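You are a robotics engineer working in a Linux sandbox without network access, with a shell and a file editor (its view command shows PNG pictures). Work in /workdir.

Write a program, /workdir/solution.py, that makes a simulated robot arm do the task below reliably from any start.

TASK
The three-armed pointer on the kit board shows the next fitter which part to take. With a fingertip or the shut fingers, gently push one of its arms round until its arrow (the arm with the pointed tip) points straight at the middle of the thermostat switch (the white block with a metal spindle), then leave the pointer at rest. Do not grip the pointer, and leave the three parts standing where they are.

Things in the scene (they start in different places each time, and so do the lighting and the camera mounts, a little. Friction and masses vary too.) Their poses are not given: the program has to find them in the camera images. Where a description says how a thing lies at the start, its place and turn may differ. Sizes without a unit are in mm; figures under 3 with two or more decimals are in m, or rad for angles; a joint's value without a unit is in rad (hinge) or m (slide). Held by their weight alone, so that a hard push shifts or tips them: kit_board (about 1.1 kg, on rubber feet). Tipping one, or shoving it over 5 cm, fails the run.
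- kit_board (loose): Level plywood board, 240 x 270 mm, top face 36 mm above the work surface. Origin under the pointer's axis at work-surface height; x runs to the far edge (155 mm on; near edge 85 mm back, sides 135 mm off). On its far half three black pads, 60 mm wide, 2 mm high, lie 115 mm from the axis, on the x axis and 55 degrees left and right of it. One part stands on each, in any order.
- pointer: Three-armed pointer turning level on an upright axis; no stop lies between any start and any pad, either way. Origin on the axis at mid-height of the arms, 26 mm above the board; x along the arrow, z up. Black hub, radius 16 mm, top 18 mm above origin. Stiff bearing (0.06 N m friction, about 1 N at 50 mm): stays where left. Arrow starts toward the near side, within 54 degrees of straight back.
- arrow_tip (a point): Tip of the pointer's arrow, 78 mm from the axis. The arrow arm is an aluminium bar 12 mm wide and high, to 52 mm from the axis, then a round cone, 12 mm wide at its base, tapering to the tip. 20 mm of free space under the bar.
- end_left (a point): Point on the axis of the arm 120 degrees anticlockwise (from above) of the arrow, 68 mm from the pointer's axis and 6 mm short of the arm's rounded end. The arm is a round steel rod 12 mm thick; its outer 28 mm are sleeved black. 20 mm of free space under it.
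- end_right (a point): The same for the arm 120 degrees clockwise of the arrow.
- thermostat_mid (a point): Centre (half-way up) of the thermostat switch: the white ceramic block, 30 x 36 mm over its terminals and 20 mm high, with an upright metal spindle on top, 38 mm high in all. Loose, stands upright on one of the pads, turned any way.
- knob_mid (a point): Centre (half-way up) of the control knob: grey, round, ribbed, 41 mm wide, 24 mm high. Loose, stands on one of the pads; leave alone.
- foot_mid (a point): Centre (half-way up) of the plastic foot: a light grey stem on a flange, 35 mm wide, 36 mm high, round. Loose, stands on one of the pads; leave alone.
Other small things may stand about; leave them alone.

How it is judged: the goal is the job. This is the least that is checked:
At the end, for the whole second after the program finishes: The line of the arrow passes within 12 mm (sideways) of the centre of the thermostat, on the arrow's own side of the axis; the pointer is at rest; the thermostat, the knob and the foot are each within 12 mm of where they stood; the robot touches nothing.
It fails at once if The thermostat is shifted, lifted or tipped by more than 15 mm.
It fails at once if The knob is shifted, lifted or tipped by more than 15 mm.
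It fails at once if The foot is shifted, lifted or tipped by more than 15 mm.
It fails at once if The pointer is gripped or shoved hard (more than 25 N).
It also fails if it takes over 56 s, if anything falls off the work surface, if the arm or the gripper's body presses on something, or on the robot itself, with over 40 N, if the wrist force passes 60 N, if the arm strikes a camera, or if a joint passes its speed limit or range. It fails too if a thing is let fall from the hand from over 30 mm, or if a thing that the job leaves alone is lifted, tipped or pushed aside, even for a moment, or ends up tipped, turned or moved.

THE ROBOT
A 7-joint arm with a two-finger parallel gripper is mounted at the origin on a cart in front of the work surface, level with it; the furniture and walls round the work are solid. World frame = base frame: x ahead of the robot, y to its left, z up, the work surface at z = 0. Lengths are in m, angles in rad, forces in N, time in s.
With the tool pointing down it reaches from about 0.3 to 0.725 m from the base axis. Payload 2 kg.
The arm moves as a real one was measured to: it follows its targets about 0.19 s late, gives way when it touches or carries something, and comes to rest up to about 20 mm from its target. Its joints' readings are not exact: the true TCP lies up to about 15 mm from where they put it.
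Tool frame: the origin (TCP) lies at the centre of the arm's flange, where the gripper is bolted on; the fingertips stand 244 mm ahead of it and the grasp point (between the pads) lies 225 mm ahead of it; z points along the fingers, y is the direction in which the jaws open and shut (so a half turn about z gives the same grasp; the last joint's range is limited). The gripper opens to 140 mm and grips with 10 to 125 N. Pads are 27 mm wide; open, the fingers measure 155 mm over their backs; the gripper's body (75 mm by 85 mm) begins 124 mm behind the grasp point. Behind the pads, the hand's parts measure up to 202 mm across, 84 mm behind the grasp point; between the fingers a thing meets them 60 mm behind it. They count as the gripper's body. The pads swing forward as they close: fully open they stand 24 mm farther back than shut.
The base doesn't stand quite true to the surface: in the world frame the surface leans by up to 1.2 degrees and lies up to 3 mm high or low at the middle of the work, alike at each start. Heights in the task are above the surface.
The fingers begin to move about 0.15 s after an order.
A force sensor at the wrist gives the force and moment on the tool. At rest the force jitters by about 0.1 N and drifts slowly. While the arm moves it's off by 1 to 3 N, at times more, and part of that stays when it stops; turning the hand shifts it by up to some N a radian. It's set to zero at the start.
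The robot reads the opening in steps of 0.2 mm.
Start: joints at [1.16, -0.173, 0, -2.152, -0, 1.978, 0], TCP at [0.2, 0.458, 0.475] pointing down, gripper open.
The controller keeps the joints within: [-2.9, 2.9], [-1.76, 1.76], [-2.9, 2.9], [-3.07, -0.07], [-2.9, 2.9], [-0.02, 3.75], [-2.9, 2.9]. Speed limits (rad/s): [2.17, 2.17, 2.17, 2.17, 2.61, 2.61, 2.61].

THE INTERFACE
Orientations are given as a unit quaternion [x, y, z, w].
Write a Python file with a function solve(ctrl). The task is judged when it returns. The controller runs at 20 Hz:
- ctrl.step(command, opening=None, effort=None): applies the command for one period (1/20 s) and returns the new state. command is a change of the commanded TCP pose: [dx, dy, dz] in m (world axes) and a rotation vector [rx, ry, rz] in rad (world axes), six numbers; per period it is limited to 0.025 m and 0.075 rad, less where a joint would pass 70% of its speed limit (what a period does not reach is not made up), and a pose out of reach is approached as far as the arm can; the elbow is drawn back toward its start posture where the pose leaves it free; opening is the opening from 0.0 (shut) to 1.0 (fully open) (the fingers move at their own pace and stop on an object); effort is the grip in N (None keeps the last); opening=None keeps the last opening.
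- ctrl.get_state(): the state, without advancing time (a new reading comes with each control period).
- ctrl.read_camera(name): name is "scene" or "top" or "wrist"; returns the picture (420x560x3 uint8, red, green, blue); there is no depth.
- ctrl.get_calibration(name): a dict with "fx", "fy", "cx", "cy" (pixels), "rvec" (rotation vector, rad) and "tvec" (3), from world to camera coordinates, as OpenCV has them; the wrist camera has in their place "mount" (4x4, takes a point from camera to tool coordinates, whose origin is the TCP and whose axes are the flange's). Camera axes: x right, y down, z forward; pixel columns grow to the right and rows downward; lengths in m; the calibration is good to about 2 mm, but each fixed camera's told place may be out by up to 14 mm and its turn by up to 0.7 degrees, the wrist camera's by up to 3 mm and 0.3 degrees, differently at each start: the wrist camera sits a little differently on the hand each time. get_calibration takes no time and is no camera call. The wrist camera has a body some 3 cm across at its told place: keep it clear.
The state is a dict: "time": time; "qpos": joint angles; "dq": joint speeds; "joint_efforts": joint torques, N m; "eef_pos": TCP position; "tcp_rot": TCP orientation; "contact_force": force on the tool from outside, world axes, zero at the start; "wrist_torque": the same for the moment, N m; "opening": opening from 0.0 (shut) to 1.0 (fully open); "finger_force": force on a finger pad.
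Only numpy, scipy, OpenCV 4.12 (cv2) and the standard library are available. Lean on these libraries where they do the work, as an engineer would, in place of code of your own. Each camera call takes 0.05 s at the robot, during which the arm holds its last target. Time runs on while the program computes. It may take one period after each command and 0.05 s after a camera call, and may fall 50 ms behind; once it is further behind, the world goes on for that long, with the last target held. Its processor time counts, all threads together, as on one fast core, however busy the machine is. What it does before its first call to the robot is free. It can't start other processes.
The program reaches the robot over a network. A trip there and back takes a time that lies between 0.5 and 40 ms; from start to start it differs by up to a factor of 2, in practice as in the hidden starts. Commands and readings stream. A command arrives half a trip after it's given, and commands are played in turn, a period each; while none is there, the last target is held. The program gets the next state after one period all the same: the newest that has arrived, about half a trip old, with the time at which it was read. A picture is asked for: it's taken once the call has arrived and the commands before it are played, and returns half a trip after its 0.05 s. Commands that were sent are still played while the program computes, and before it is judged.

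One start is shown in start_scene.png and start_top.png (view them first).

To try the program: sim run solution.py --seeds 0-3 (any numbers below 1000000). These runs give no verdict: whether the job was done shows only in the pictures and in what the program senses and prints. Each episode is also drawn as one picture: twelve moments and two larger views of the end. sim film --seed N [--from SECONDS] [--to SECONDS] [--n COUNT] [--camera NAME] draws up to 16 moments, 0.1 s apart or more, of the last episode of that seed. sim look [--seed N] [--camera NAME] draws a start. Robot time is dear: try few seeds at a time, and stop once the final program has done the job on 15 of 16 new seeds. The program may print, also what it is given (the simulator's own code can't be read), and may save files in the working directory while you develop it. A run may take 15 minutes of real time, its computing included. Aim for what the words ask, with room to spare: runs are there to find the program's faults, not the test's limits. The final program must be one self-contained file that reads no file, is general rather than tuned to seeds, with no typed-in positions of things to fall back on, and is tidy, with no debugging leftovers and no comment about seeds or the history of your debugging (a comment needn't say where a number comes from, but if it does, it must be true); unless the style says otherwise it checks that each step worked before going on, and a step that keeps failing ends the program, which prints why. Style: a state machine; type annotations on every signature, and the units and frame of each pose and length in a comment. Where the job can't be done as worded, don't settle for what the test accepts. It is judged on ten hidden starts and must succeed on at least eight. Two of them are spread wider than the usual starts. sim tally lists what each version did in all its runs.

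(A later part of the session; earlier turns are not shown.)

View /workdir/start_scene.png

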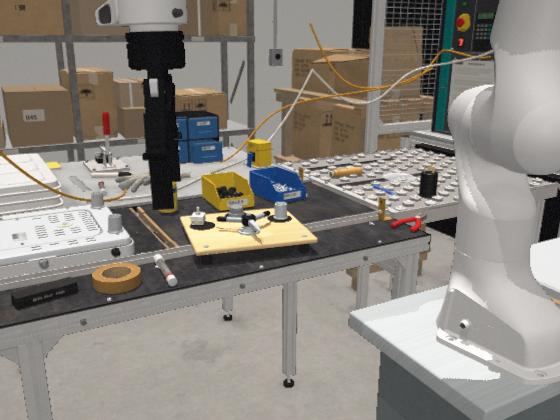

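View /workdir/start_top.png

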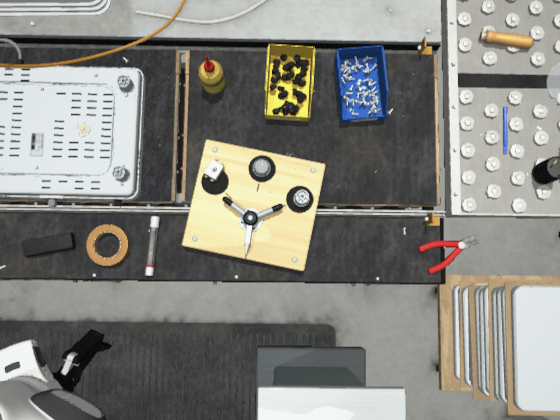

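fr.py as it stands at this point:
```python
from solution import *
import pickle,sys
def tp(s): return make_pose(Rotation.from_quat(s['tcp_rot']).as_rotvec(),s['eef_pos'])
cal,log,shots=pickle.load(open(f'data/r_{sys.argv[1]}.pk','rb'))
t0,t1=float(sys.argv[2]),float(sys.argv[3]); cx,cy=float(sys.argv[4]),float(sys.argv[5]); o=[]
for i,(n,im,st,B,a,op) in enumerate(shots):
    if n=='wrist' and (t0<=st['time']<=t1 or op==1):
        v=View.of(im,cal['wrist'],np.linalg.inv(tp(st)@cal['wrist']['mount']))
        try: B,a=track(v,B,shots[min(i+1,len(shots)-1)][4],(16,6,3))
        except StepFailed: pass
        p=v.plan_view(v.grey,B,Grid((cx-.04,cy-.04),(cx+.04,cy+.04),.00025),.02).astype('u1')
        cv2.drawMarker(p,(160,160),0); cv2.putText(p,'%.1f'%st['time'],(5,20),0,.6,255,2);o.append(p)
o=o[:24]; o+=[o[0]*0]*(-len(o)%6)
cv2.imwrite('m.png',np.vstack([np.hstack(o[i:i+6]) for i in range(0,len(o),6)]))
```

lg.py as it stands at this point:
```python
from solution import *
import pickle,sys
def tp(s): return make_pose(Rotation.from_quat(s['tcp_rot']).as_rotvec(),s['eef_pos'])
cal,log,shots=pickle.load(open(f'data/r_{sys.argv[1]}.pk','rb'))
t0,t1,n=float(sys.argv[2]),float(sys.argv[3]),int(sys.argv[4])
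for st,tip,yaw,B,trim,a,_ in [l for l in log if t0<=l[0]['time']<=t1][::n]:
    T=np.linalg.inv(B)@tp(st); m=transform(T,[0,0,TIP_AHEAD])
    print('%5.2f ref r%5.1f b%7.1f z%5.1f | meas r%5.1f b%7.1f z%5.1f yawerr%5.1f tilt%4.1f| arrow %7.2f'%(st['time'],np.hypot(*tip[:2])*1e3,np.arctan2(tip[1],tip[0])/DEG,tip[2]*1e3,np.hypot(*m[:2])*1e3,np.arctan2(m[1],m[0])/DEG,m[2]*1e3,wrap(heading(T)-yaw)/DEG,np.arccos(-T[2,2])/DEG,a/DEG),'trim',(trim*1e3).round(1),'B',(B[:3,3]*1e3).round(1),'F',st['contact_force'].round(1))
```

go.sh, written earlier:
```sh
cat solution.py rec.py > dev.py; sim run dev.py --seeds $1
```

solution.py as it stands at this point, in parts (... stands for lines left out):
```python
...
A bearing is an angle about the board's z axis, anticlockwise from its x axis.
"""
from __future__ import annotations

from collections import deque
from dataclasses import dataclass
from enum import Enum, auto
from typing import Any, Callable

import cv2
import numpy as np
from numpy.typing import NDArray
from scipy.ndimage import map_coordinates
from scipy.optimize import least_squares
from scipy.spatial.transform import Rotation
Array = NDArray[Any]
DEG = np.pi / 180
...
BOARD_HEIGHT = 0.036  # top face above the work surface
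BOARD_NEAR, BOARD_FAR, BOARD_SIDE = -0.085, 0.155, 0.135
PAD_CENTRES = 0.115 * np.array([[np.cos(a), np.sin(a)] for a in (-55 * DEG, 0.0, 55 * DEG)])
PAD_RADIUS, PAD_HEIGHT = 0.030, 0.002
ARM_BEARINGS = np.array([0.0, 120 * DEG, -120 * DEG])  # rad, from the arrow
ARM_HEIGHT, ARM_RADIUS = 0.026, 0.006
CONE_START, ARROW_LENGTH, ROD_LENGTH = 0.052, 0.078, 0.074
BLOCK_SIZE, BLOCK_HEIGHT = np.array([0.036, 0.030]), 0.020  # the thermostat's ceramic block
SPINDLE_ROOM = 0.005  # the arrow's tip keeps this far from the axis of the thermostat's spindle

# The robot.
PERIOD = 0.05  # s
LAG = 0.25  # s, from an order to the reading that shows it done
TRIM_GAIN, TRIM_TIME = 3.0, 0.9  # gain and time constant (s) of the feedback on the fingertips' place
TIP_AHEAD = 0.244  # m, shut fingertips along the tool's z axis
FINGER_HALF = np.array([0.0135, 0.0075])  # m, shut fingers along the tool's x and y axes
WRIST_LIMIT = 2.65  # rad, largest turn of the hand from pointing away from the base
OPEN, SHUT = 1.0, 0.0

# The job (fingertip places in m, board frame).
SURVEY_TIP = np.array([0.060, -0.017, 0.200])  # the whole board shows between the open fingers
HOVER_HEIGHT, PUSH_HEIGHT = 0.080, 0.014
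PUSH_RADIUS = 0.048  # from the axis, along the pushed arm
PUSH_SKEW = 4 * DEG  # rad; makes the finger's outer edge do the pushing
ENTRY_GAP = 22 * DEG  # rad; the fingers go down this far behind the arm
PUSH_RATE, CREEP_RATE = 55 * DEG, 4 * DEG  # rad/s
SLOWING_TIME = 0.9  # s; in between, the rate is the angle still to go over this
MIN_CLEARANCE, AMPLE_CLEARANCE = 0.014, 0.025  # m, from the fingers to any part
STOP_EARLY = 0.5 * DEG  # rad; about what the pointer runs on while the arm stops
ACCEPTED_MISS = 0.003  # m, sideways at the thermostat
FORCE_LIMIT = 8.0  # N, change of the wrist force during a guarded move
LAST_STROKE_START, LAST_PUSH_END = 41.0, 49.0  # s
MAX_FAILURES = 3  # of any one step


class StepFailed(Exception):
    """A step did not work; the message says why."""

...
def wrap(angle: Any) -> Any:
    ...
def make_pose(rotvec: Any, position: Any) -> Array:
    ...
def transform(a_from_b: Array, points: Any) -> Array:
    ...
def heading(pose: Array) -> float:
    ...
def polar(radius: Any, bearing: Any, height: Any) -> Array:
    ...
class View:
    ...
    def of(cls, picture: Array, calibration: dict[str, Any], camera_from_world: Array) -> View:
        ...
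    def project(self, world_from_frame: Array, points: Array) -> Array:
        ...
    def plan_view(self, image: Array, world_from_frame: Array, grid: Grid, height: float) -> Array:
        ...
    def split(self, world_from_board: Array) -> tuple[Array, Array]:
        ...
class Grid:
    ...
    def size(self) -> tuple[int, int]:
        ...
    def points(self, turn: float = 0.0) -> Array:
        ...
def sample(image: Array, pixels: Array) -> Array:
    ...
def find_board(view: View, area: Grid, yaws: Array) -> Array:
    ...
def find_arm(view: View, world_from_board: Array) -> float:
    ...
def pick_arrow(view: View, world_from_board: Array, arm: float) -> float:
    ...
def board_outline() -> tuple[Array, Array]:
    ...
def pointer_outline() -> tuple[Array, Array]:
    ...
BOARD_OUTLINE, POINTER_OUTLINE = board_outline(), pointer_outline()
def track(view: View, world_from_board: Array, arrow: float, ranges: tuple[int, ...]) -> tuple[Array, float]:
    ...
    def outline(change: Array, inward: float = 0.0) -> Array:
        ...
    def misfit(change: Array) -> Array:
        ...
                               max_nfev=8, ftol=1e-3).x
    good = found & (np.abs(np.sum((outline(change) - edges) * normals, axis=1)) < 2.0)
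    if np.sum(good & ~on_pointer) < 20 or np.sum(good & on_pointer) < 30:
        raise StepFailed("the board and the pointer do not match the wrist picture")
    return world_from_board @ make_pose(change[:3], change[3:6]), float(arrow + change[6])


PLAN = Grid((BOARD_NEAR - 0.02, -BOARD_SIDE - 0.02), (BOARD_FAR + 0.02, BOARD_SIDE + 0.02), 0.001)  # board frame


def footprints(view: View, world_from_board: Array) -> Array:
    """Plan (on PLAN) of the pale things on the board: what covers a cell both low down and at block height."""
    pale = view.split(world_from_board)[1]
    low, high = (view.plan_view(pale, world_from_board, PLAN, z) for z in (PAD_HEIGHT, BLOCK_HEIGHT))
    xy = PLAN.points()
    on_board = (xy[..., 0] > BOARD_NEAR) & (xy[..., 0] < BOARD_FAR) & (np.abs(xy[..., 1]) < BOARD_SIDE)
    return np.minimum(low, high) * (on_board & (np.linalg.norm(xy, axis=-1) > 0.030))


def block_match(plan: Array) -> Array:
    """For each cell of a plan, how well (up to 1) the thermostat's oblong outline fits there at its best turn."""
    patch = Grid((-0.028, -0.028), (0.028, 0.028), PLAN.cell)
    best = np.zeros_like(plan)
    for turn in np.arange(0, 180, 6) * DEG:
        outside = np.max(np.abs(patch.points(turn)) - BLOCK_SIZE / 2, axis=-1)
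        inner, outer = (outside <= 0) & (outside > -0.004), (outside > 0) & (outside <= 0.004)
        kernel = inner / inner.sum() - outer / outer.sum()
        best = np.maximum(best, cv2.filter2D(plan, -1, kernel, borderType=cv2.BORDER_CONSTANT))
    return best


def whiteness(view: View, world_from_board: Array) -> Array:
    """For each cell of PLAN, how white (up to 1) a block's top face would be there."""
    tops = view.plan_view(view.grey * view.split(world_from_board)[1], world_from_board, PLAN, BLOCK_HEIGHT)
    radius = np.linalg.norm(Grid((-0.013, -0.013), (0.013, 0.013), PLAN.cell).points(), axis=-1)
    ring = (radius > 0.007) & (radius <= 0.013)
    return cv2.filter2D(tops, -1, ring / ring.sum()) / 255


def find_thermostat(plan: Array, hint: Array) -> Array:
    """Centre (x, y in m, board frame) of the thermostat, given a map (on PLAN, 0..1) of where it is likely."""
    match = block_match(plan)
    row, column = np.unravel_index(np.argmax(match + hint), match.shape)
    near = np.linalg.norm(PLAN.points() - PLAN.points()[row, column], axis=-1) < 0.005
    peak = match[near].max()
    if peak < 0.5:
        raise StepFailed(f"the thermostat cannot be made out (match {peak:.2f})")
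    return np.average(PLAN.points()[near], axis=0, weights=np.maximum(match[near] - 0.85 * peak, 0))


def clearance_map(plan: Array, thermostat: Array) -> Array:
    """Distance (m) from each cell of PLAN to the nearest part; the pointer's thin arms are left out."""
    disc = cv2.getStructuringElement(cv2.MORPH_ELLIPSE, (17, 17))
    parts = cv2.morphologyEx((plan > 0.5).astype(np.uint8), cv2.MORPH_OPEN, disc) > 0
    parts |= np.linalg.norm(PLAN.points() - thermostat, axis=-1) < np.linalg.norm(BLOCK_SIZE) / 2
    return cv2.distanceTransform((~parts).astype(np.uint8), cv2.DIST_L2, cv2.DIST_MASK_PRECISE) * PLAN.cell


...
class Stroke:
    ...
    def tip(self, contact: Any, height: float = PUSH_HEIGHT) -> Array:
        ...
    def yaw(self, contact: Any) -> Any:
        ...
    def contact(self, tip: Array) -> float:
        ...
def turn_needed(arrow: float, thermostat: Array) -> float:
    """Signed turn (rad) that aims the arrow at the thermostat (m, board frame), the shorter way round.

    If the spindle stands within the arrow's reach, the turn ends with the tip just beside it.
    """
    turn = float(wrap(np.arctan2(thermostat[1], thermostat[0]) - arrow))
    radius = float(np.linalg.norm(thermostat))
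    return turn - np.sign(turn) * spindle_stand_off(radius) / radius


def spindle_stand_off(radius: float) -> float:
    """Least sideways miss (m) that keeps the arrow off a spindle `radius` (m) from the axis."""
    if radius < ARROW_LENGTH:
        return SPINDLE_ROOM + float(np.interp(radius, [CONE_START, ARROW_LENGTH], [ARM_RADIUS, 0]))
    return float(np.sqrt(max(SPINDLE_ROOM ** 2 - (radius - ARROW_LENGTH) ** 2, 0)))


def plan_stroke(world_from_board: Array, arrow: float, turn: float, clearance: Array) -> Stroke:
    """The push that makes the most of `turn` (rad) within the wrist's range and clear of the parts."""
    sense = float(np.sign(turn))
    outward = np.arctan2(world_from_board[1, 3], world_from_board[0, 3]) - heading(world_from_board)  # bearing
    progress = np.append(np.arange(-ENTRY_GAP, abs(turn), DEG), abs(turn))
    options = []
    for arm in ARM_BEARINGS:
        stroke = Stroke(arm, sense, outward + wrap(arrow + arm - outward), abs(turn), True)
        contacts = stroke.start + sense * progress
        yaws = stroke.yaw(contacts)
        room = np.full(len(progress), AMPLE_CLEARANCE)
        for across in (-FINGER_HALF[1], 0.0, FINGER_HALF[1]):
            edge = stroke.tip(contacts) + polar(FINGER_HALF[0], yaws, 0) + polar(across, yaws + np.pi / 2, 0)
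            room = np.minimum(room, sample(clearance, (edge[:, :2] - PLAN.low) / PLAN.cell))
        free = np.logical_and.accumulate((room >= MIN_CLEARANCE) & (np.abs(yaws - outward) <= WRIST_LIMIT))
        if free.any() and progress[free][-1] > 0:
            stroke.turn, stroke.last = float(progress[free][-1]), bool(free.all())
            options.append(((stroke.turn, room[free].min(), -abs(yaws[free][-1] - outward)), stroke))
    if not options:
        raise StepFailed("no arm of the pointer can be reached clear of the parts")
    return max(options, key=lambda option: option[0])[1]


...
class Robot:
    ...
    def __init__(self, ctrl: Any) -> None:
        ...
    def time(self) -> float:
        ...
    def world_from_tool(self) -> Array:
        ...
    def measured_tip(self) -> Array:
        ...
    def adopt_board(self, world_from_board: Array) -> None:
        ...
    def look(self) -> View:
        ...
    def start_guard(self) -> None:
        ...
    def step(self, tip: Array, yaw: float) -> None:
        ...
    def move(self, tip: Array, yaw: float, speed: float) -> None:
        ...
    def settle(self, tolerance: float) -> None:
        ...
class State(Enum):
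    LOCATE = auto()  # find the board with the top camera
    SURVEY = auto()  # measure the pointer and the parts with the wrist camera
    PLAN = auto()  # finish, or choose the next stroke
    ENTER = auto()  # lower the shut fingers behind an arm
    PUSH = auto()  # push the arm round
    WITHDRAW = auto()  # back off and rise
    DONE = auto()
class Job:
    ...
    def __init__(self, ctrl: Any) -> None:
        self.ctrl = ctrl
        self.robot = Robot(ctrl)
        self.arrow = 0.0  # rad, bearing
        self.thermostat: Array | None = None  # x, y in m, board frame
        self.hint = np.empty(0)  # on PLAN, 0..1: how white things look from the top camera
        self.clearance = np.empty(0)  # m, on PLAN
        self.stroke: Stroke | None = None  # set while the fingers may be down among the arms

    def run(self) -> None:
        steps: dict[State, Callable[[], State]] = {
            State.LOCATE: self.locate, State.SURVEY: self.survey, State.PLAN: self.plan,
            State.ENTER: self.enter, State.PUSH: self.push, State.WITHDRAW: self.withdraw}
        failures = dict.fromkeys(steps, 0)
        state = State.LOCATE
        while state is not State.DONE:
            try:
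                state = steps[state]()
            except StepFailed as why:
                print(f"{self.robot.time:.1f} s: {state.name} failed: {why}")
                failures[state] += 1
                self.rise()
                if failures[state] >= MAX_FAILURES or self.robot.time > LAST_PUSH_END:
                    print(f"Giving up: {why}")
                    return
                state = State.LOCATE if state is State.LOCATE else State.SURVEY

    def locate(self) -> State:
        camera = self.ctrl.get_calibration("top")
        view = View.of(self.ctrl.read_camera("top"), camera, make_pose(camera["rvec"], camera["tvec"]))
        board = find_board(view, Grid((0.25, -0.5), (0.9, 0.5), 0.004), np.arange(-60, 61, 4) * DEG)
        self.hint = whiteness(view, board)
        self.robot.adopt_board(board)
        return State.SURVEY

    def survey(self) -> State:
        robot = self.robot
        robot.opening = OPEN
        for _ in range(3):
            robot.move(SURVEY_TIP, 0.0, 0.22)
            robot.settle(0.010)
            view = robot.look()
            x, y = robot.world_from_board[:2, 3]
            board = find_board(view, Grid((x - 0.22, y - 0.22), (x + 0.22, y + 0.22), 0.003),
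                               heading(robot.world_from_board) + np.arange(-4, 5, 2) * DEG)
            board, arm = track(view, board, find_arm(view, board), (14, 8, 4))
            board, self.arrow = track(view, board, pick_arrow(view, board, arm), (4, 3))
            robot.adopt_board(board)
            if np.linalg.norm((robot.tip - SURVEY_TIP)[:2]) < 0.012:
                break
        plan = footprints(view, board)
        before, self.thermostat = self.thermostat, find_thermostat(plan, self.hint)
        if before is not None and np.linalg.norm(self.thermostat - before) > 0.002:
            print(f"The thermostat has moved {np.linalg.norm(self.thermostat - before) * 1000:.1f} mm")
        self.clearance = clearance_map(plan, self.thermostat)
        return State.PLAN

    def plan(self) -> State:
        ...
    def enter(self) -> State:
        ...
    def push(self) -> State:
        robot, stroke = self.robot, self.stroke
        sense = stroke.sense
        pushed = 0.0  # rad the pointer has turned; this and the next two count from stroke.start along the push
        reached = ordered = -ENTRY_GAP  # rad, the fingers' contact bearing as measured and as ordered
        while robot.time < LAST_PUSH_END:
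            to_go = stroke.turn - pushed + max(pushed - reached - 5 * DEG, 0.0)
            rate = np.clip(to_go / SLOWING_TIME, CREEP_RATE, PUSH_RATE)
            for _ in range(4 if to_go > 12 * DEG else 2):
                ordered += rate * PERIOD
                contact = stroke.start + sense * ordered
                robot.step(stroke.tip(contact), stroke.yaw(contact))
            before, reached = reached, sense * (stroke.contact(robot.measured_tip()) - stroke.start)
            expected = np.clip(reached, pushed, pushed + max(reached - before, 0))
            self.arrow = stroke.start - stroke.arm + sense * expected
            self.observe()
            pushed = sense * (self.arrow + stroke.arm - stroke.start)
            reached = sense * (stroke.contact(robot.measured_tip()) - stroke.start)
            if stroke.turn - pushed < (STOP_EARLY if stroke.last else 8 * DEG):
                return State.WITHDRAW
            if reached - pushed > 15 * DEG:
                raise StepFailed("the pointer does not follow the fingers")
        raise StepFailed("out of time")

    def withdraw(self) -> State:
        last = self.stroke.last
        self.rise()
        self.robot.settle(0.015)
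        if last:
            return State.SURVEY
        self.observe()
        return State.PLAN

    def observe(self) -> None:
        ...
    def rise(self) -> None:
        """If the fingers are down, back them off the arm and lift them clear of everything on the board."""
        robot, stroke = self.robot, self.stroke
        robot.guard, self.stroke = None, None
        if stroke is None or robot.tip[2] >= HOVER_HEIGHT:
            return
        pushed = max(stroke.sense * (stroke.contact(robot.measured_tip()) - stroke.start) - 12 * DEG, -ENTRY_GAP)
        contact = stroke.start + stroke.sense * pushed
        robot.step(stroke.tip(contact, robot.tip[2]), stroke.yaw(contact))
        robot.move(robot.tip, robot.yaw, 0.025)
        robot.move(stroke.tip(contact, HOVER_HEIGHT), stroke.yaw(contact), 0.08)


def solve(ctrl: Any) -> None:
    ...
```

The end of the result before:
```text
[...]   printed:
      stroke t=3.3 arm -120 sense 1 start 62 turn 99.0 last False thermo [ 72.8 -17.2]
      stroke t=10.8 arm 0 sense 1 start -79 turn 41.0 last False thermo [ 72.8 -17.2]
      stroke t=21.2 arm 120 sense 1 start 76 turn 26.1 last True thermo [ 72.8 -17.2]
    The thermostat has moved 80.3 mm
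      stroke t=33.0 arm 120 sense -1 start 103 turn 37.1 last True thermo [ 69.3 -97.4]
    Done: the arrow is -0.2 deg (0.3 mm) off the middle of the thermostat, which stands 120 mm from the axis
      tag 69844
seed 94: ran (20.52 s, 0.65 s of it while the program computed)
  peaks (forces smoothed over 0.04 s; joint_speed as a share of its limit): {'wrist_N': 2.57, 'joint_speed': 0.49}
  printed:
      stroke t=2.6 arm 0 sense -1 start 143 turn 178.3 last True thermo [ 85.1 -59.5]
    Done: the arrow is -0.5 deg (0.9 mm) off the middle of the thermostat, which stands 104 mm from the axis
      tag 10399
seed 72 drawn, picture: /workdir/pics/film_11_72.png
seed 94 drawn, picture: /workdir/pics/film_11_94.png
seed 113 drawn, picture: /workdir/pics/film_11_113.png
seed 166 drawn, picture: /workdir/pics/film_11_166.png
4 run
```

```bash
cd /workdir; cat > sv.py <<'E'
from solution import *
import pickle,sys
def tp(s): return make_pose(Rotation.from_quat(s['tcp_rot']).as_rotvec(),s['eef_pos'])
def surveys(tag):
    cal,log,shots=pickle.load(open(f'data/r_{tag}.pk','rb'))
    c=cal['top'];top=View.of(shots[0][1],c,make_pose(c['rvec'],c['tvec']))
    h=whiteness(top,find_board(top, Grid((0.25, -0.5), (0.9, 0.5), 0.004), np.arange(-60, 61, 4) * DEG))
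    for n,im,st,B,a,op in shots:
        if n=='wrist' and op==1:
            v=View.of(im,cal['wrist'],np.linalg.inv(tp(st)@cal['wrist']['mount']));x,y=B[:2,3]
            B=find_board(v, Grid((x - 0.22, y - 0.22), (x + 0.22, y + 0.22), 0.003),heading(B) + np.arange(-4, 5, 2) * DEG)
            B,a=track(v,B,find_arm(v,B),(14,8,4));B,a=track(v,B,pick_arrow(v,B,a),(4,3))
            yield st['time'],v,B,a,h
if __name__=='__main__':
  o=[]
  for tag in sys.argv[1:]:
    for t,v,B,a,h in surveys(tag):
        p=footprints(v,B);m=block_match(p);g=v.plan_view(v.grey,B,PLAN,.02)/255
        o.append(np.vstack([g,p,m]))
        xy=PLAN.points();k=m+h;r=[]
        for _ in range(3):
            i=np.unravel_index(k.argmax(),k.shape);r.append((*(xy[i]*1e3).round().tolist(),round(float(m[i]),2),round(float(h[i]),2)));k[np.linalg.norm(xy-xy[i],axis=-1)<.03]=0
        print(tag,round(t,1),r)
  cv2.imwrite('m2.png',np.clip(np.hstack(o)*255,0,255).astype('u1'))
E
python3 sv.py 69844 10399 09031; python3 fr.py 69844 7.2 9.2 .0728 -.0172; cp m.png m3.png; python3 fr.py 09031 40 41 .0774 .0226; python3 lg.py 09031 34 52 8 | cut -c1-140
```

View /workdir/m2.png

View /workdir/m3.png

View /workdir/m.png

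```text
69844 3.3 [(73.0, -17.0, 0.83, 0.92), (69.0, -97.0, 0.64, 0.71), (67.0, 93.0, 0.59, 0.66)]
69844 33.0 [(70.0, -97.0, 0.63, 0.73), (67.0, 93.0, 0.59, 0.66), (75.0, -11.0, 0.16, 0.87)]
69844 44.9 [(70.0, -98.0, 0.63, 0.73), (67.0, 93.0, 0.58, 0.66), (75.0, -11.0, 0.15, 0.87)]
10399 2.6 [(85.0, -60.0, 0.84, 0.71), (71.0, 94.0, 0.67, 0.75), (114.0, 2.0, 0.57, 0.66)]
10399 18.9 [(85.0, -60.0, 0.83, 0.71), (71.0, 93.0, 0.66, 0.77), (114.0, 2.0, 0.58, 0.66)]
09031 2.8 [(77.0, 23.0, 0.83, 0.94), (67.0, 99.0, 0.67, 0.76), (72.0, -93.0, 0.49, 0.71)]
09031 33.9 [(79.0, 21.0, 0.79, 0.92), (67.0, 99.0, 0.67, 0.76), (71.0, -92.0, 0.49, 0.72)]
09031 50.6 [(80.0, 19.0, 0.77, 0.88), (68.0, 99.0, 0.67, 0.75), (72.0, -93.0, 0.5, 0.71)]
34.22 ref r 61.7 b  -15.1 z200.1 | meas r 62.4 b  -13.7 z199.3 yawerr -1.3 tilt 1.9| arrow   19.74 trim [ 1.3 -2.6  3.3] B [537.5 145.1  41.
34.62 ref r 55.5 b  -15.7 z193.4 | meas r 59.7 b  -13.4 z197.8 yawerr -7.3 tilt 1.2| arrow   19.74 trim [ 0.4 -3.   2.8] B [537.5 145.1  41.
35.02 ref r 41.5 b  -17.9 z178.1 | meas r 50.7 b  -14.2 z187.5 yawerr-13.0 tilt 0.8| arrow   19.74 trim [-2.7 -3.9  0.2] B [537.5 145.1  41.
35.42 ref r 22.7 b  -24.9 z157.3 | meas r 33.2 b  -17.2 z163.8 yawerr-16.6 tilt 1.4| arrow   19.74 trim [-3.3 -3.7  3. ] B [537.5 145.1  41.
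35.82 ref r  6.1 b  -93.4 z134.3 | meas r 13.5 b  -36.9 z146.6 yawerr-18.0 tilt 1.5| arrow   19.74 trim [-3.3 -3.   3.8] B [537.5 145.1  41.
36.22 ref r 20.8 b -172.6 z112.0 | meas r 12.1 b -159.0 z121.0 yawerr-17.1 tilt 1.7| arrow   19.74 trim [-2.2 -1.2  2.6] B [537.5 145.1  41.
36.62 ref r 37.4 b  179.8 z 93.6 | meas r 30.7 b -179.3 z100.3 yawerr-14.0 tilt 1.9| arrow   19.74 trim [-0.6 -1.5  4.3] B [537.5 145.1  41.
37.02 ref r 47.8 b  177.7 z 82.2 | meas r 44.8 b  177.8 z 85.9 yawerr -8.6 tilt 2.0| arrow   19.74 trim [ 0.7 -1.8  4. ] B [537.5 145.1  41.
37.42 ref r 49.9 b  177.4 z 80.0 | meas r 51.5 b  176.5 z 78.3 yawerr -2.1 tilt 2.0| arrow   19.74 trim [ 1.9 -2.1  4.2] B [537.5 145.1  41.
37.89 ref r 49.9 b  177.4 z 68.0 | meas r 49.8 b  175.2 z 77.1 yawerr -1.4 tilt 2.0| arrow   19.75 trim [ 2.1 -3.1  4.5] B [538.6 144.2  42.
38.29 ref r 49.9 b  177.4 z 33.8 | meas r 54.0 b  179.6 z 57.7 yawerr -1.3 tilt 1.5| arrow   19.75 trim [ 3.1 -2.2  0.5] B [538.6 144.2  42.
38.69 ref r 49.9 b  177.4 z 14.0 | meas r 53.0 b  178.0 z 18.4 yawerr -1.1 tilt 1.5| arrow   19.75 trim [ 7.  -0.7 -3.7] B [538.6 144.2  42.
39.09 ref r 49.9 b  177.4 z 14.0 | meas r 52.7 b  177.7 z  8.1 yawerr -1.1 tilt 1.6| arrow   19.75 trim [ 7.5 -0.6  3. ] B [538.6 144.2  42.
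39.57 ref r 49.9 b  171.1 z 14.0 | meas r 47.7 b  176.8 z 10.9 yawerr  4.2 tilt 1.4| arrow   19.68 trim [ 5.7 -0.7  7. ] B [538.4 145.8  42.
40.12 ref r 49.9 b  164.4 z 14.0 | meas r 52.3 b  165.7 z 13.0 yawerr  3.0 tilt 1.4| arrow   19.85 trim [3.8 0.1 6.5] B [536.8 146.4  42.3] 
40.82 ref r 49.9 b  161.7 z 14.0 | meas r 51.9 b  164.6 z 13.4 yawerr  1.9 tilt 1.4| arrow   19.80 trim [ 5.5 -0.3  5.2] B [537.4 145.9  42.
41.52 ref r 49.9 b  159.6 z 14.0 | meas r 52.6 b  161.6 z 14.4 yawerr  1.5 tilt 1.3| arrow   19.83 trim [6.4 0.1 3.3] B [537.2 146.2  42.5] 
42.22 ref r 49.9 b  158.0 z 14.0 | meas r 52.1 b  160.9 z 14.7 yawerr  1.5 tilt 1.2| arrow   19.75 trim [7.4 0.5 1.6] B [537.2 146.2  42.6] 
42.92 ref r 49.9 b  156.4 z 14.0 | meas r 51.9 b  158.5 z 13.4 yawerr  1.5 tilt 1.2| arrow   19.73 trim [7.7 0.7 1. ] B [537.1 146.2  42.4] 
43.62 ref r 49.9 b  154.8 z 14.0 | meas r 51.8 b  156.9 z 13.8 yawerr  1.5 tilt 1.2| arrow   19.81 trim [7.4 0.6 1.1] B [537.  146.2  42.6] 
44.32 ref r 49.9 b  153.2 z 14.0 | meas r 51.5 b  155.4 z 13.7 yawerr  1.5 tilt 1.1| arrow   19.79 trim [7.4 0.6 1.1] B [537.  146.2  42.5] 
45.02 ref r 49.9 b  151.6 z 14.0 | meas r 51.5 b  154.3 z 13.6 yawerr  1.5 tilt 1.1| arrow   19.75 trim [7.1 0.9 1.2] B [536.9 146.2  42.6] 
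45.72 ref r 49.9 b  150.0 z 14.0 | meas r 51.6 b  153.7 z 13.5 yawerr  1.5 tilt 1.0| arrow   19.51 trim [7.6 1.8 1.4] B [536.9 146.3  42.6] 
46.27 ref r 49.9 b  164.6 z 14.0 | meas r 51.0 b  152.2 z 13.5 yawerr -7.9 tilt 0.9| arrow   18.07 trim [ 5.6 -0.9  1.5] B [537.  146.4  42.
46.67 ref r 49.9 b  164.6 z 38.4 | meas r 48.5 b  159.6 z 12.5 yawerr -1.3 tilt 0.9| arrow   18.07 trim [-0.6 -7.2  3.4] B [537.  146.4  42.
47.07 ref r 49.9 b  164.6 z 77.5 | meas r 50.2 b  165.5 z 55.8 yawerr -1.1 tilt 0.7| arrow   18.07 trim [-3.4 -6.3 10.7] B [537.  146.4  42.
47.47 ref r 49.8 b  164.6 z 80.1 | meas r 50.9 b  168.0 z 84.8 yawerr -1.1 tilt 0.7| arrow   18.07 trim [ 0.1 -1.8  5.9] B [537.  146.4  42.
47.87 ref r 42.4 b  164.6 z 88.0 | meas r 51.6 b  168.2 z 81.8 yawerr  7.2 tilt 0.6| arrow   18.07 trim [3.5 1.3 0.2] B [537.  146.4  42.6] 
48.27 ref r 25.9 b  164.7 z105.7 | meas r 38.1 b  158.8 z 93.0 yawerr 13.8 tilt 0.8| arrow   18.07 trim [ 5.9 -1.6  3.7] B [537.  146.4  42.
48.67 ref r  4.0 b  166.9 z129.0 | meas r 15.0 b  167.3 z117.1 yawerr 17.2 tilt 0.9| arrow   18.07 trim [ 3.7 -3.3  3.5] B [537.  146.4  42.
49.07 ref r 19.4 b  -16.2 z154.1 | meas r  5.9 b  -16.0 z140.5 yawerr 18.0 tilt 1.1| arrow   18.07 trim [ 3.3 -1.7  2.6] B [537.  146.4  42.
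49.47 ref r 40.8 b  -15.9 z176.9 | meas r 30.1 b  -15.4 z164.9 yawerr 16.1 tilt 1.2| arrow   18.07 trim [ 3.2 -2.2  3.1] B [537.  146.4  42.
49.87 ref r 56.4 b  -15.8 z193.6 | meas r 49.6 b  -15.9 z185.4 yawerr 11.6 tilt 1.2| arrow   18.07 trim [ 2.  -1.4  3. ] B [537.  146.4  42.
50.27 ref r 62.4 b  -15.8 z200.0 | meas r 60.8 b  -15.4 z197.2 yawerr  4.4 tilt 1.1| arrow   18.07 trim [ 1.2 -1.1  3. ] B [537.  146.4  42.
```

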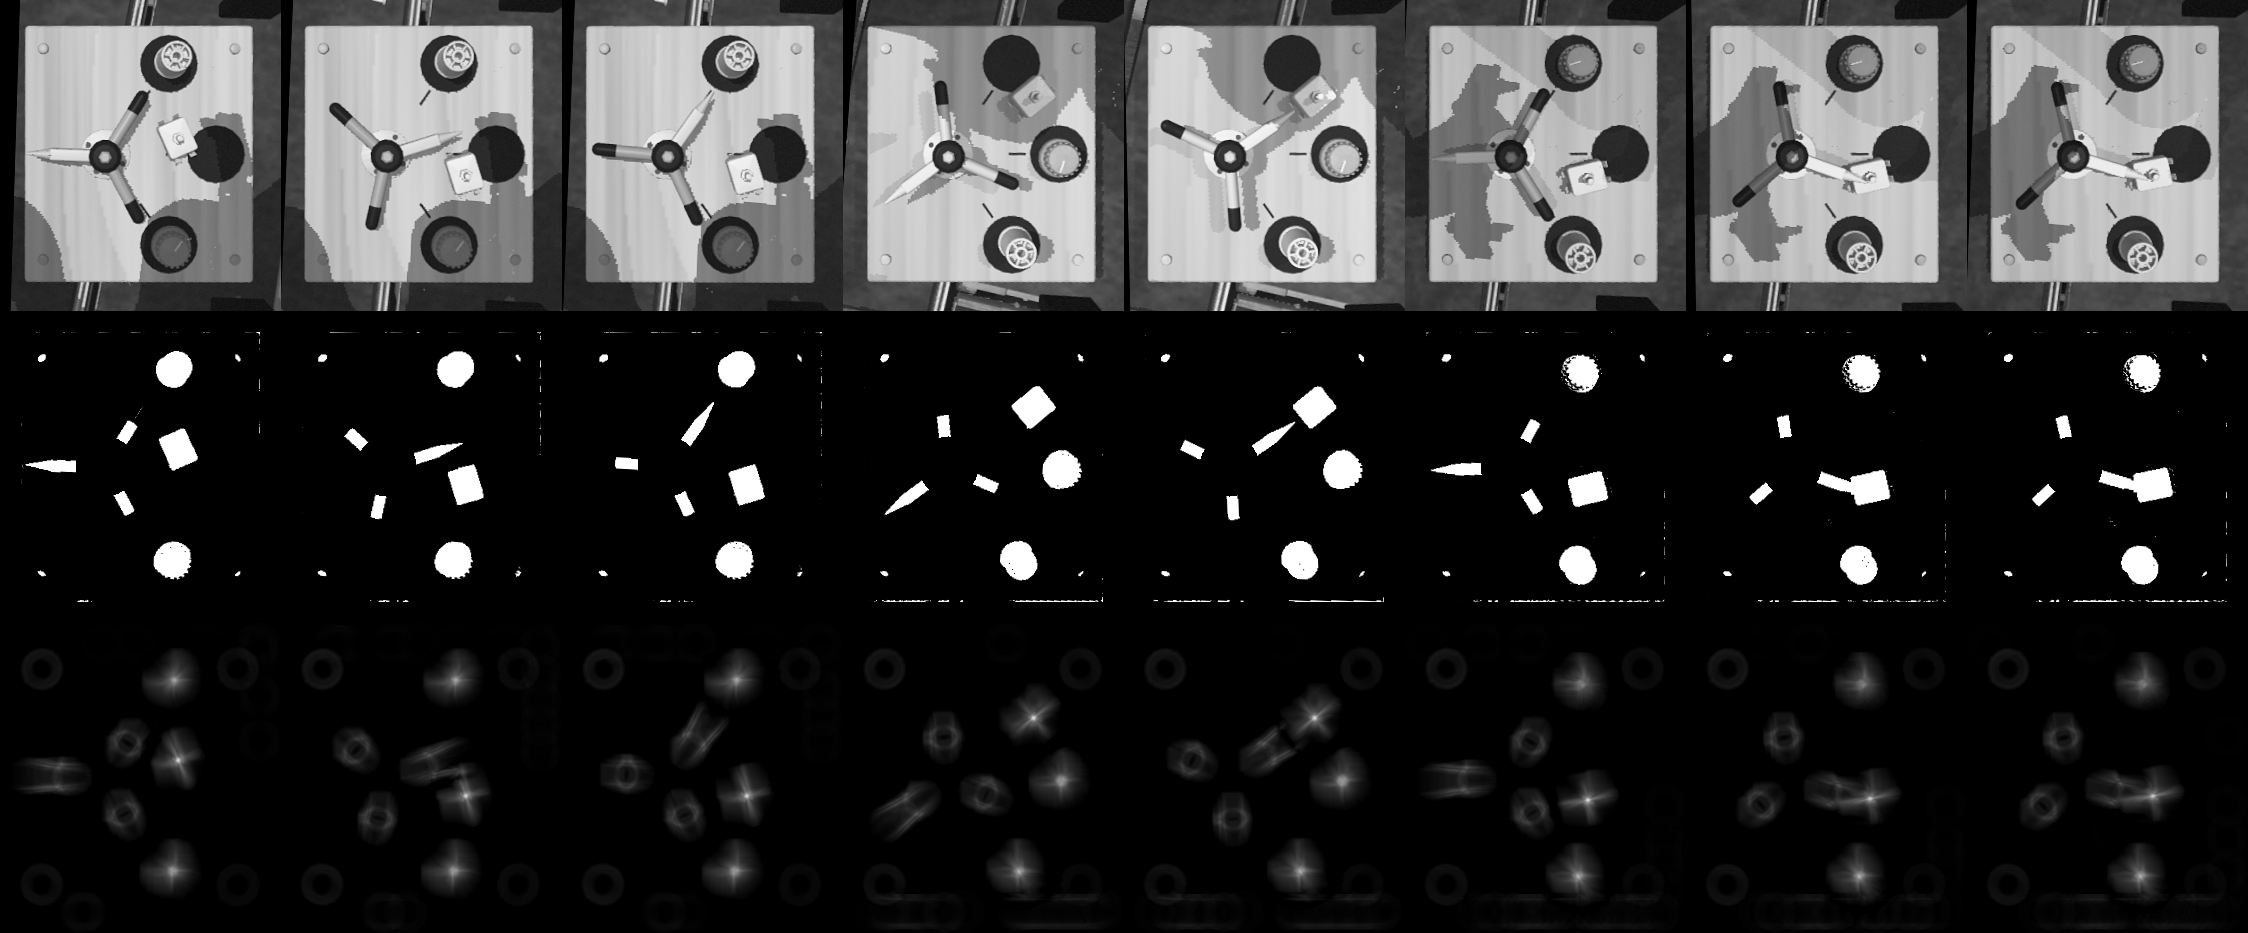

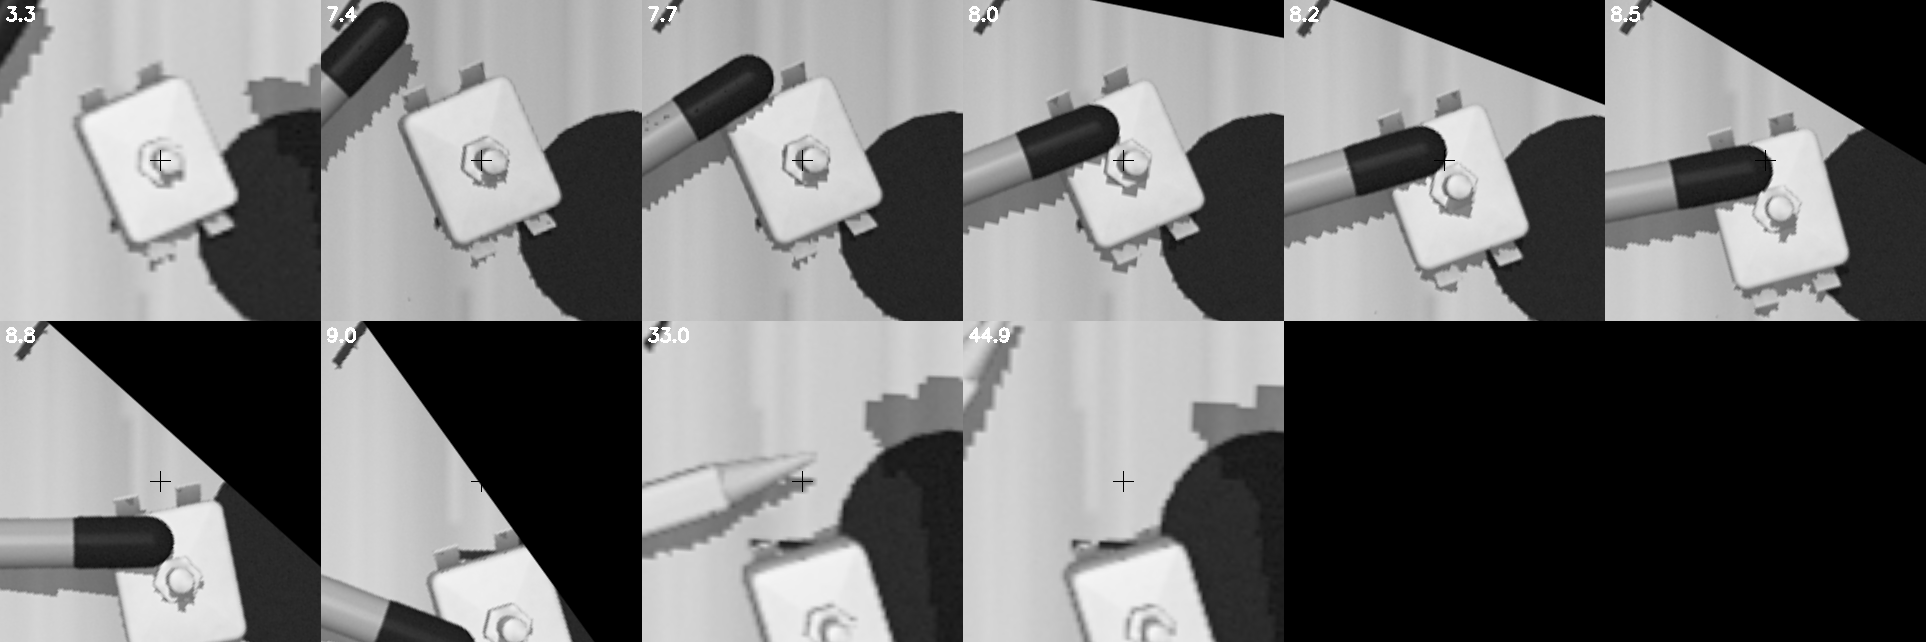

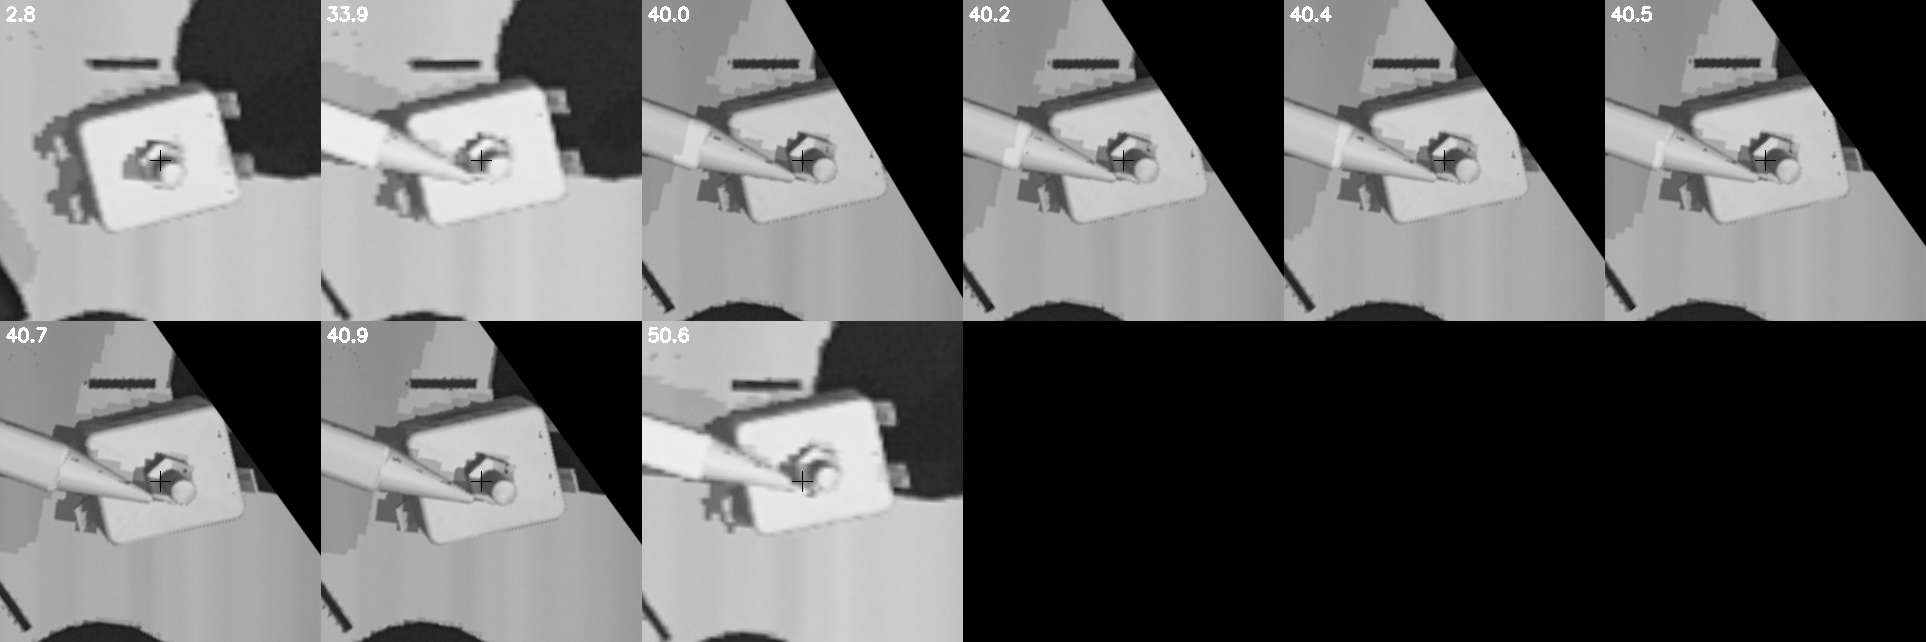

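```bash
cd /workdir; python3 - <<'E'
exec(open('ed.py').read())
rep("SPINDLE_ROOM = 0.005  # the arrow's tip keeps this far from the axis of the thermostat's spindle\n",
"""BLOCK_RADIUS = float(np.linalg.norm(BLOCK_SIZE)) / 2  # to its corners
ROUND_PART_RADII = (0.0175, 0.0205)  # the foot and the knob
SPINDLE_ROOM = 0.008  # the arrow's tip keeps this far from the axis of the thermostat's spindle
HOOKING_RADIUS = 0.077  # a passing rod would carry off a thermostat standing nearer the axis than this
""")
between("def block_match","def whiteness",'''def outline_match(plan: Array, shapes: list[Array]) -> Array:
    """For each cell of a plan, how well (up to 1) the best of some shapes fits there.

    A shape is given on PATCH as the distance (m) outside its outline, negative within.
    """
    best = np.zeros_like(plan)
    for outside in shapes:
        inner, outer = (outside <= 0) & (outside > -0.004), (outside > 0) & (outside <= 0.004)
        kernel = inner / inner.sum() - outer / outer.sum()
        best = np.maximum(best, cv2.filter2D(plan, -1, kernel, borderType=cv2.BORDER_CONSTANT))
    return best


''')
rep("0.001)  # board frame\n","0.001)  # board frame\nPATCH = Grid((-0.028, -0.028), (0.028, 0.028), PLAN.cell)  # round the middle of a part\n")
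rep("np.linalg.norm(Grid((-0.013, -0.013), (0.013, 0.013), PLAN.cell).points(), axis=-1)","np.linalg.norm(PATCH.points(), axis=-1)")
between("def find_thermostat","    near = ",'''def find_thermostat(plan: Array, hint: Array) -> Array:
    """Centre (x, y in m, board frame) of the one part that is oblong; `hint` (on PLAN) adds to a cell's score."""
    match = outline_match(plan, [np.max(np.abs(PATCH.points(turn)) - BLOCK_SIZE / 2, axis=-1)
                                 for turn in np.arange(0, 180, 6) * DEG])
    roundness = outline_match(plan, [np.linalg.norm(PATCH.points(), axis=-1) - r for r in ROUND_PART_RADII])
    row, column = np.unravel_index(np.argmax(match - 0.6 * roundness + hint), match.shape)
''')
rep("< np.linalg.norm(BLOCK_SIZE) / 2\n    return cv2.dist","< BLOCK_RADIUS\n    return cv2.dist")
rep("    return turn - np.sign(turn) * spindle_stand_off(radius) / radius","    return float(np.sign(turn) * max(abs(turn) - spindle_stand_off(radius) / radius, 0.0))")
rep("def plan_stroke",'''def rod_passes(arrow: float, turn: float, bearing: float, margin: float) -> bool:
    """Whether a sleeved rod comes within `margin` of a bearing while the arrow makes a signed turn (all rad)."""
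    return bool(np.any(np.abs(wrap(arrow + ARM_BEARINGS[1:] + turn / 2 - bearing)) < abs(turn) / 2 + margin))


def plan_stroke''')
rep("key=lambda option: option[0]","key=itemgetter(0)")
rep("from typing","from operator import itemgetter\nfrom typing")
rep("0.080, 0.014","0.080, 0.015")
rep("0.014, 0.025","0.014, 0.020")
rep("ACCEPTED_MISS = 0.003  # m, sideways at the thermostat","ACCEPTED_MISS = 0.002  # m, sideways at the thermostat\nMAX_SHIFT = 0.012  # m; a thermostat that has moved farther is no longer where it stood")
rep("FORCE_LIMIT = 8.0","FORCE_LIMIT = 10.0")
rep("LAST_STROKE_START, LAST_PUSH_END = 41.0, 49.0  # s","LAST_STROKE_START, LAST_SURVEY_START, LAST_PUSH_END = 43.0, 48.0, 50.5  # s")
rep("reached - 5 * DEG","reached - 3 * DEG")
rep("self.robot.time > LAST_PUSH_END:\n                    print","self.robot.time > LAST_SURVEY_START:\n                    print")
rep('''        self.thermostat: Array | None = None  # x, y in m, board frame
        self.hint = np.empty(0)  # on PLAN, 0..1: how white things look from the top camera
''','''        self.thermostat = np.zeros(2)  # x, y in m, board frame
        self.first_place: Array | None = None  # the same, as first seen
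        self.hint = np.empty(0)  # on PLAN: where the thermostat is likely to be
        self.survey_due = True  # whether the stroke under way has to be followed by a survey
''')
rep("self.hint = whiteness(view, board)","self.hint = 0.5 * whiteness(view, board)")
between("        before, self.thermostat =","    def enter",'''        self.thermostat = find_thermostat(plan, self.hint)
        if self.first_place is None:
            self.first_place = self.thermostat
            self.hint = 2.0 * (np.linalg.norm(PLAN.points() - self.first_place, axis=-1) < MAX_SHIFT)
        if np.linalg.norm(self.thermostat - self.first_place) > MAX_SHIFT:
            raise StepFailed("the thermostat is no longer where it stood")
        self.clearance = clearance_map(plan, self.thermostat)
        return State.PLAN

    def plan(self) -> State:
        turn = turn_needed(self.arrow, self.thermostat)
        radius = float(np.linalg.norm(self.thermostat))
        bearing = float(np.arctan2(self.thermostat[1], self.thermostat[0]))
        if abs(turn) * radius < ACCEPTED_MISS:
            return self.finish("Done")
        if self.robot.time > LAST_STROKE_START:
            return self.finish("Giving up, as there is no time for another push")
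        if radius < HOOKING_RADIUS and rod_passes(self.arrow, turn, bearing, 0.0):
            return self.finish("Giving up, as a rod would carry the thermostat off whichever way the pointer turned")
        stroke = self.stroke = plan_stroke(self.robot.world_from_board, self.arrow, turn, self.clearance)
        may_graze = radius < ROD_LENGTH + BLOCK_RADIUS and rod_passes(
            self.arrow, stroke.sense * stroke.turn, bearing, (BLOCK_RADIUS + ARM_RADIUS) / radius)
        self.survey_due = stroke.last or may_graze
        return State.ENTER

    def finish(self, verdict: str) -> State:
        """Print how things stand."""
        radius = float(np.linalg.norm(self.thermostat))
        error = wrap(np.arctan2(self.thermostat[1], self.thermostat[0]) - self.arrow)
        shift = np.linalg.norm(self.thermostat - self.first_place)
        print(f"{verdict}: the arrow is {abs(error) / DEG:.1f} deg ({abs(error) * radius * 1000:.1f} mm) off the "
              f"thermostat, which stands {radius * 1000:.0f} mm from the axis and has moved {shift * 1000:.1f} mm.")
        if spindle_stand_off(radius) > 0:
            print("Its spindle is within the arrow's reach: the arrow cannot point straight at it without moving it.")
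        return State.DONE

''')
rep('''        last = self.stroke.last
        self.rise()
        self.robot.settle(0.015)
        if last:
''','''        self.rise()
        self.robot.settle(0.015)
        if self.survey_due and self.robot.time < LAST_SURVEY_START:
''')
rep('''        pushed = max(stroke.sense * (stroke.contact(robot.measured_tip()) - stroke.start) - 12 * DEG, -ENTRY_GAP)
        contact = stroke.start + stroke.sense * pushed
        robot.step(stroke.tip(contact, robot.tip[2]), stroke.yaw(contact))
        robot.move(robot.tip, robot.yaw, 0.025)
''','''        tip = robot.measured_tip()
        reached = stroke.sense * (stroke.contact(tip) - stroke.start)
        contact = stroke.start + stroke.sense * max(reached - 12 * DEG, -ENTRY_GAP)
        for _ in range(7):
            robot.step(stroke.tip(contact, max(tip[2], PUSH_HEIGHT)), stroke.yaw(contact))
''')
rep('raise StepFailed(f"the thermostat cannot be made out (match {peak:.2f})")','raise StepFailed(f"the thermostat cannot be made out, or has left its place (match {peak:.2f})")')
save()
E
python3 - <<'E'
s=open('sv.py').read()
s=s.replace("m=block_match(p);","m=outline_match(p,[np.max(np.abs(PATCH.points(u))-BLOCK_SIZE/2,axis=-1) for u in np.arange(0,180,6)*DEG]);rd=outline_match(p,[np.linalg.norm(PATCH.points(),axis=-1)-r for r in ROUND_PART_RADII]);").replace("k=m+h","k=m-.6*rd+.5*h").replace("round(float(h[i]),2)","round(float(k[i]),2)")
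open('sv.py','w').write(s)
E
python3 sv.py 69844 10399 09031 77175 89848 19137 29062; sh go.sh 166,72,67,1
```

```text
69844 3.3 [(73.0, -17.0, 0.83, 0.99), (73.0, -101.0, 0.38, 0.61), (66.0, 98.0, 0.5, 0.6)]
69844 33.0 [(73.0, -97.0, 0.48, 0.61), (66.0, 98.0, 0.49, 0.59), (76.0, -8.0, 0.25, 0.59)]
69844 44.9 [(73.0, -97.0, 0.47, 0.61), (66.0, 98.0, 0.5, 0.59), (75.0, -10.0, 0.17, 0.58)]
10399 2.6 [(85.0, -60.0, 0.84, 0.87), (71.0, 94.0, 0.67, 0.68), (117.0, 3.0, 0.51, 0.61)]
10399 18.9 [(85.0, -60.0, 0.83, 0.85), (71.0, 94.0, 0.67, 0.66), (115.0, 1.0, 0.56, 0.6)]
09031 2.8 [(77.0, 23.0, 0.83, 1.0), (67.0, 99.0, 0.67, 0.68), (70.0, -96.0, 0.47, 0.59)]
09031 33.9 [(79.0, 21.0, 0.79, 0.98), (67.0, 99.0, 0.67, 0.68), (73.0, -93.0, 0.49, 0.57)]
09031 50.6 [(80.0, 19.0, 0.77, 0.96), (68.0, 99.0, 0.67, 0.68), (73.0, -94.0, 0.46, 0.58)]
77175 2.7 [(47.0, 72.0, 0.82, 1.01), (113.0, 5.0, 0.55, 0.69), (65.0, -86.0, 0.52, 0.68)]
77175 3.3 [(47.0, 72.0, 0.82, 1.0), (113.0, 4.0, 0.61, 0.71), (64.0, -86.0, 0.49, 0.67)]
77175 34.6 [(47.0, 72.0, 0.77, 0.96), (113.0, 4.0, 0.63, 0.73), (64.0, -86.0, 0.47, 0.65)]
89848 3.1 [(81.0, 73.0, 0.85, 1.02), (63.0, -92.0, 0.49, 0.66), (121.0, -4.0, 0.5, 0.63)]
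89848 19.7 [(82.0, 72.0, 0.85, 1.01), (63.0, -92.0, 0.48, 0.66), (121.0, -3.0, 0.49, 0.63)]
19137 3.1 [(60.0, 52.0, 0.84, 0.95), (71.0, -91.0, 0.53, 0.62), (118.0, 2.0, 0.62, 0.61)]
19137 35.6 [(64.0, 51.0, 0.8, 0.9), (118.0, 2.0, 0.64, 0.64), (71.0, -91.0, 0.53, 0.62)]
19137 36.3 [(64.0, 51.0, 0.81, 0.91), (118.0, 2.0, 0.62, 0.64), (71.0, -91.0, 0.54, 0.63)]
19137 36.9 [(64.0, 51.0, 0.81, 0.91), (118.0, 2.0, 0.62, 0.64), (71.0, -91.0, 0.54, 0.63)]
29062 5.0 [(75.0, -26.0, 0.84, 0.98), (62.0, 103.0, 0.45, 0.63), (75.0, -95.0, 0.48, 0.62)]
29062 11.3 [(75.0, -26.0, 0.86, 0.99), (61.0, 103.0, 0.48, 0.64), (76.0, -95.0, 0.44, 0.63)]
29062 45.4 [(74.0, -33.0, 0.81, 0.84), (66.0, 99.0, 0.51, 0.64), (71.0, -91.0, 0.52, 0.62)]
seed 166: ran (36.37 s, 1.17 s of it while the program computed)
  peaks (forces smoothed over 0.04 s; joint_speed as a share of its limit): {'wrist_N': 2.87, 'joint_speed': 0.5}
  printed:
      stroke t=2.8 arm 120 sense -1 start -62 turn 61.0 last False thermo [77.4 22.6]
      stroke t=12.8 arm 0 sense -1 start 118 turn 82.0 last False thermo [78.8 21.4]
      stroke t=23.9 arm -120 sense -1 start -76 turn 23.6 last True thermo [78.9 21.3]
    Done: the arrow is 5.1 deg (7.3 mm) off the thermostat, which stands 81 mm from the axis and has moved 1.8 mm.
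    Its spindle is within the arrow's reach: the arrow cannot point straight at it without moving it.
      tag 09031
seed 72: ran (4.85 s, 0.37 s of it while the program computed)
  peaks (forces smoothed over 0.04 s; joint_speed as a share of its limit): {'wrist_N': 1.02, 'joint_speed': 0.24}
  printed:
    Giving up, as a rod would carry the thermostat off whichever way the pointer turned: the arrow is 164.8 deg (215.2 mm) off the thermostat, which stands 75 mm from the axis and has moved 0.0 mm.
    Its spindle is within the arrow's reach: the arrow cannot point straight at it without moving it.
      tag 69844
seed 67: ran (38.37 s, 1.18 s of it while the program computed)
  peaks (forces smoothed over 0.04 s; joint_speed as a share of its limit): {'wrist_N': 2.9, 'joint_speed': 0.5}
  printed:
      stroke t=3.0 arm 120 sense -1 start -73 turn 59.0 last False thermo [78.2  3.8]
      stroke t=12.7 arm 0 sense -1 start 111 turn 94.0 last False thermo [81.7 -6.2]
      stroke t=23.3 arm 120 sense -1 start 144 turn 23.3 last True thermo [82.  -6.3]
    Done: the arrow is 4.7 deg (6.8 mm) off the thermostat, which stands 82 mm from the axis and has moved 10.6 mm.
    Its spindle is within the arrow's reach: the arrow cannot point straight at it without moving it.
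      tag 49711
seed 1: ran (17.62 s, 0.7 s of it while the program computed)
  peaks (forces smoothed over 0.04 s; joint_speed as a share of its limit): {'wrist_N': 1.82, 'joint_speed': 0.47}
  printed:
      stroke t=3.2 arm -120 sense 1 start 28 turn 87.5 last True thermo [-48.9 -70.8]
    Done: the arrow is 0.1 deg (0.2 mm) off the thermostat, which stands 86 mm from the axis and has moved 0.1 mm.
      tag 41754
seed 1 drawn, picture: /workdir/pics/film_15_1.png
seed 67 drawn, picture: /workdir/pics/film_15_67.png
seed 72 drawn, picture: /workdir/pics/film_15_72.png
seed 166 drawn, picture: /workdir/pics/film_15_166.png
4 run
```

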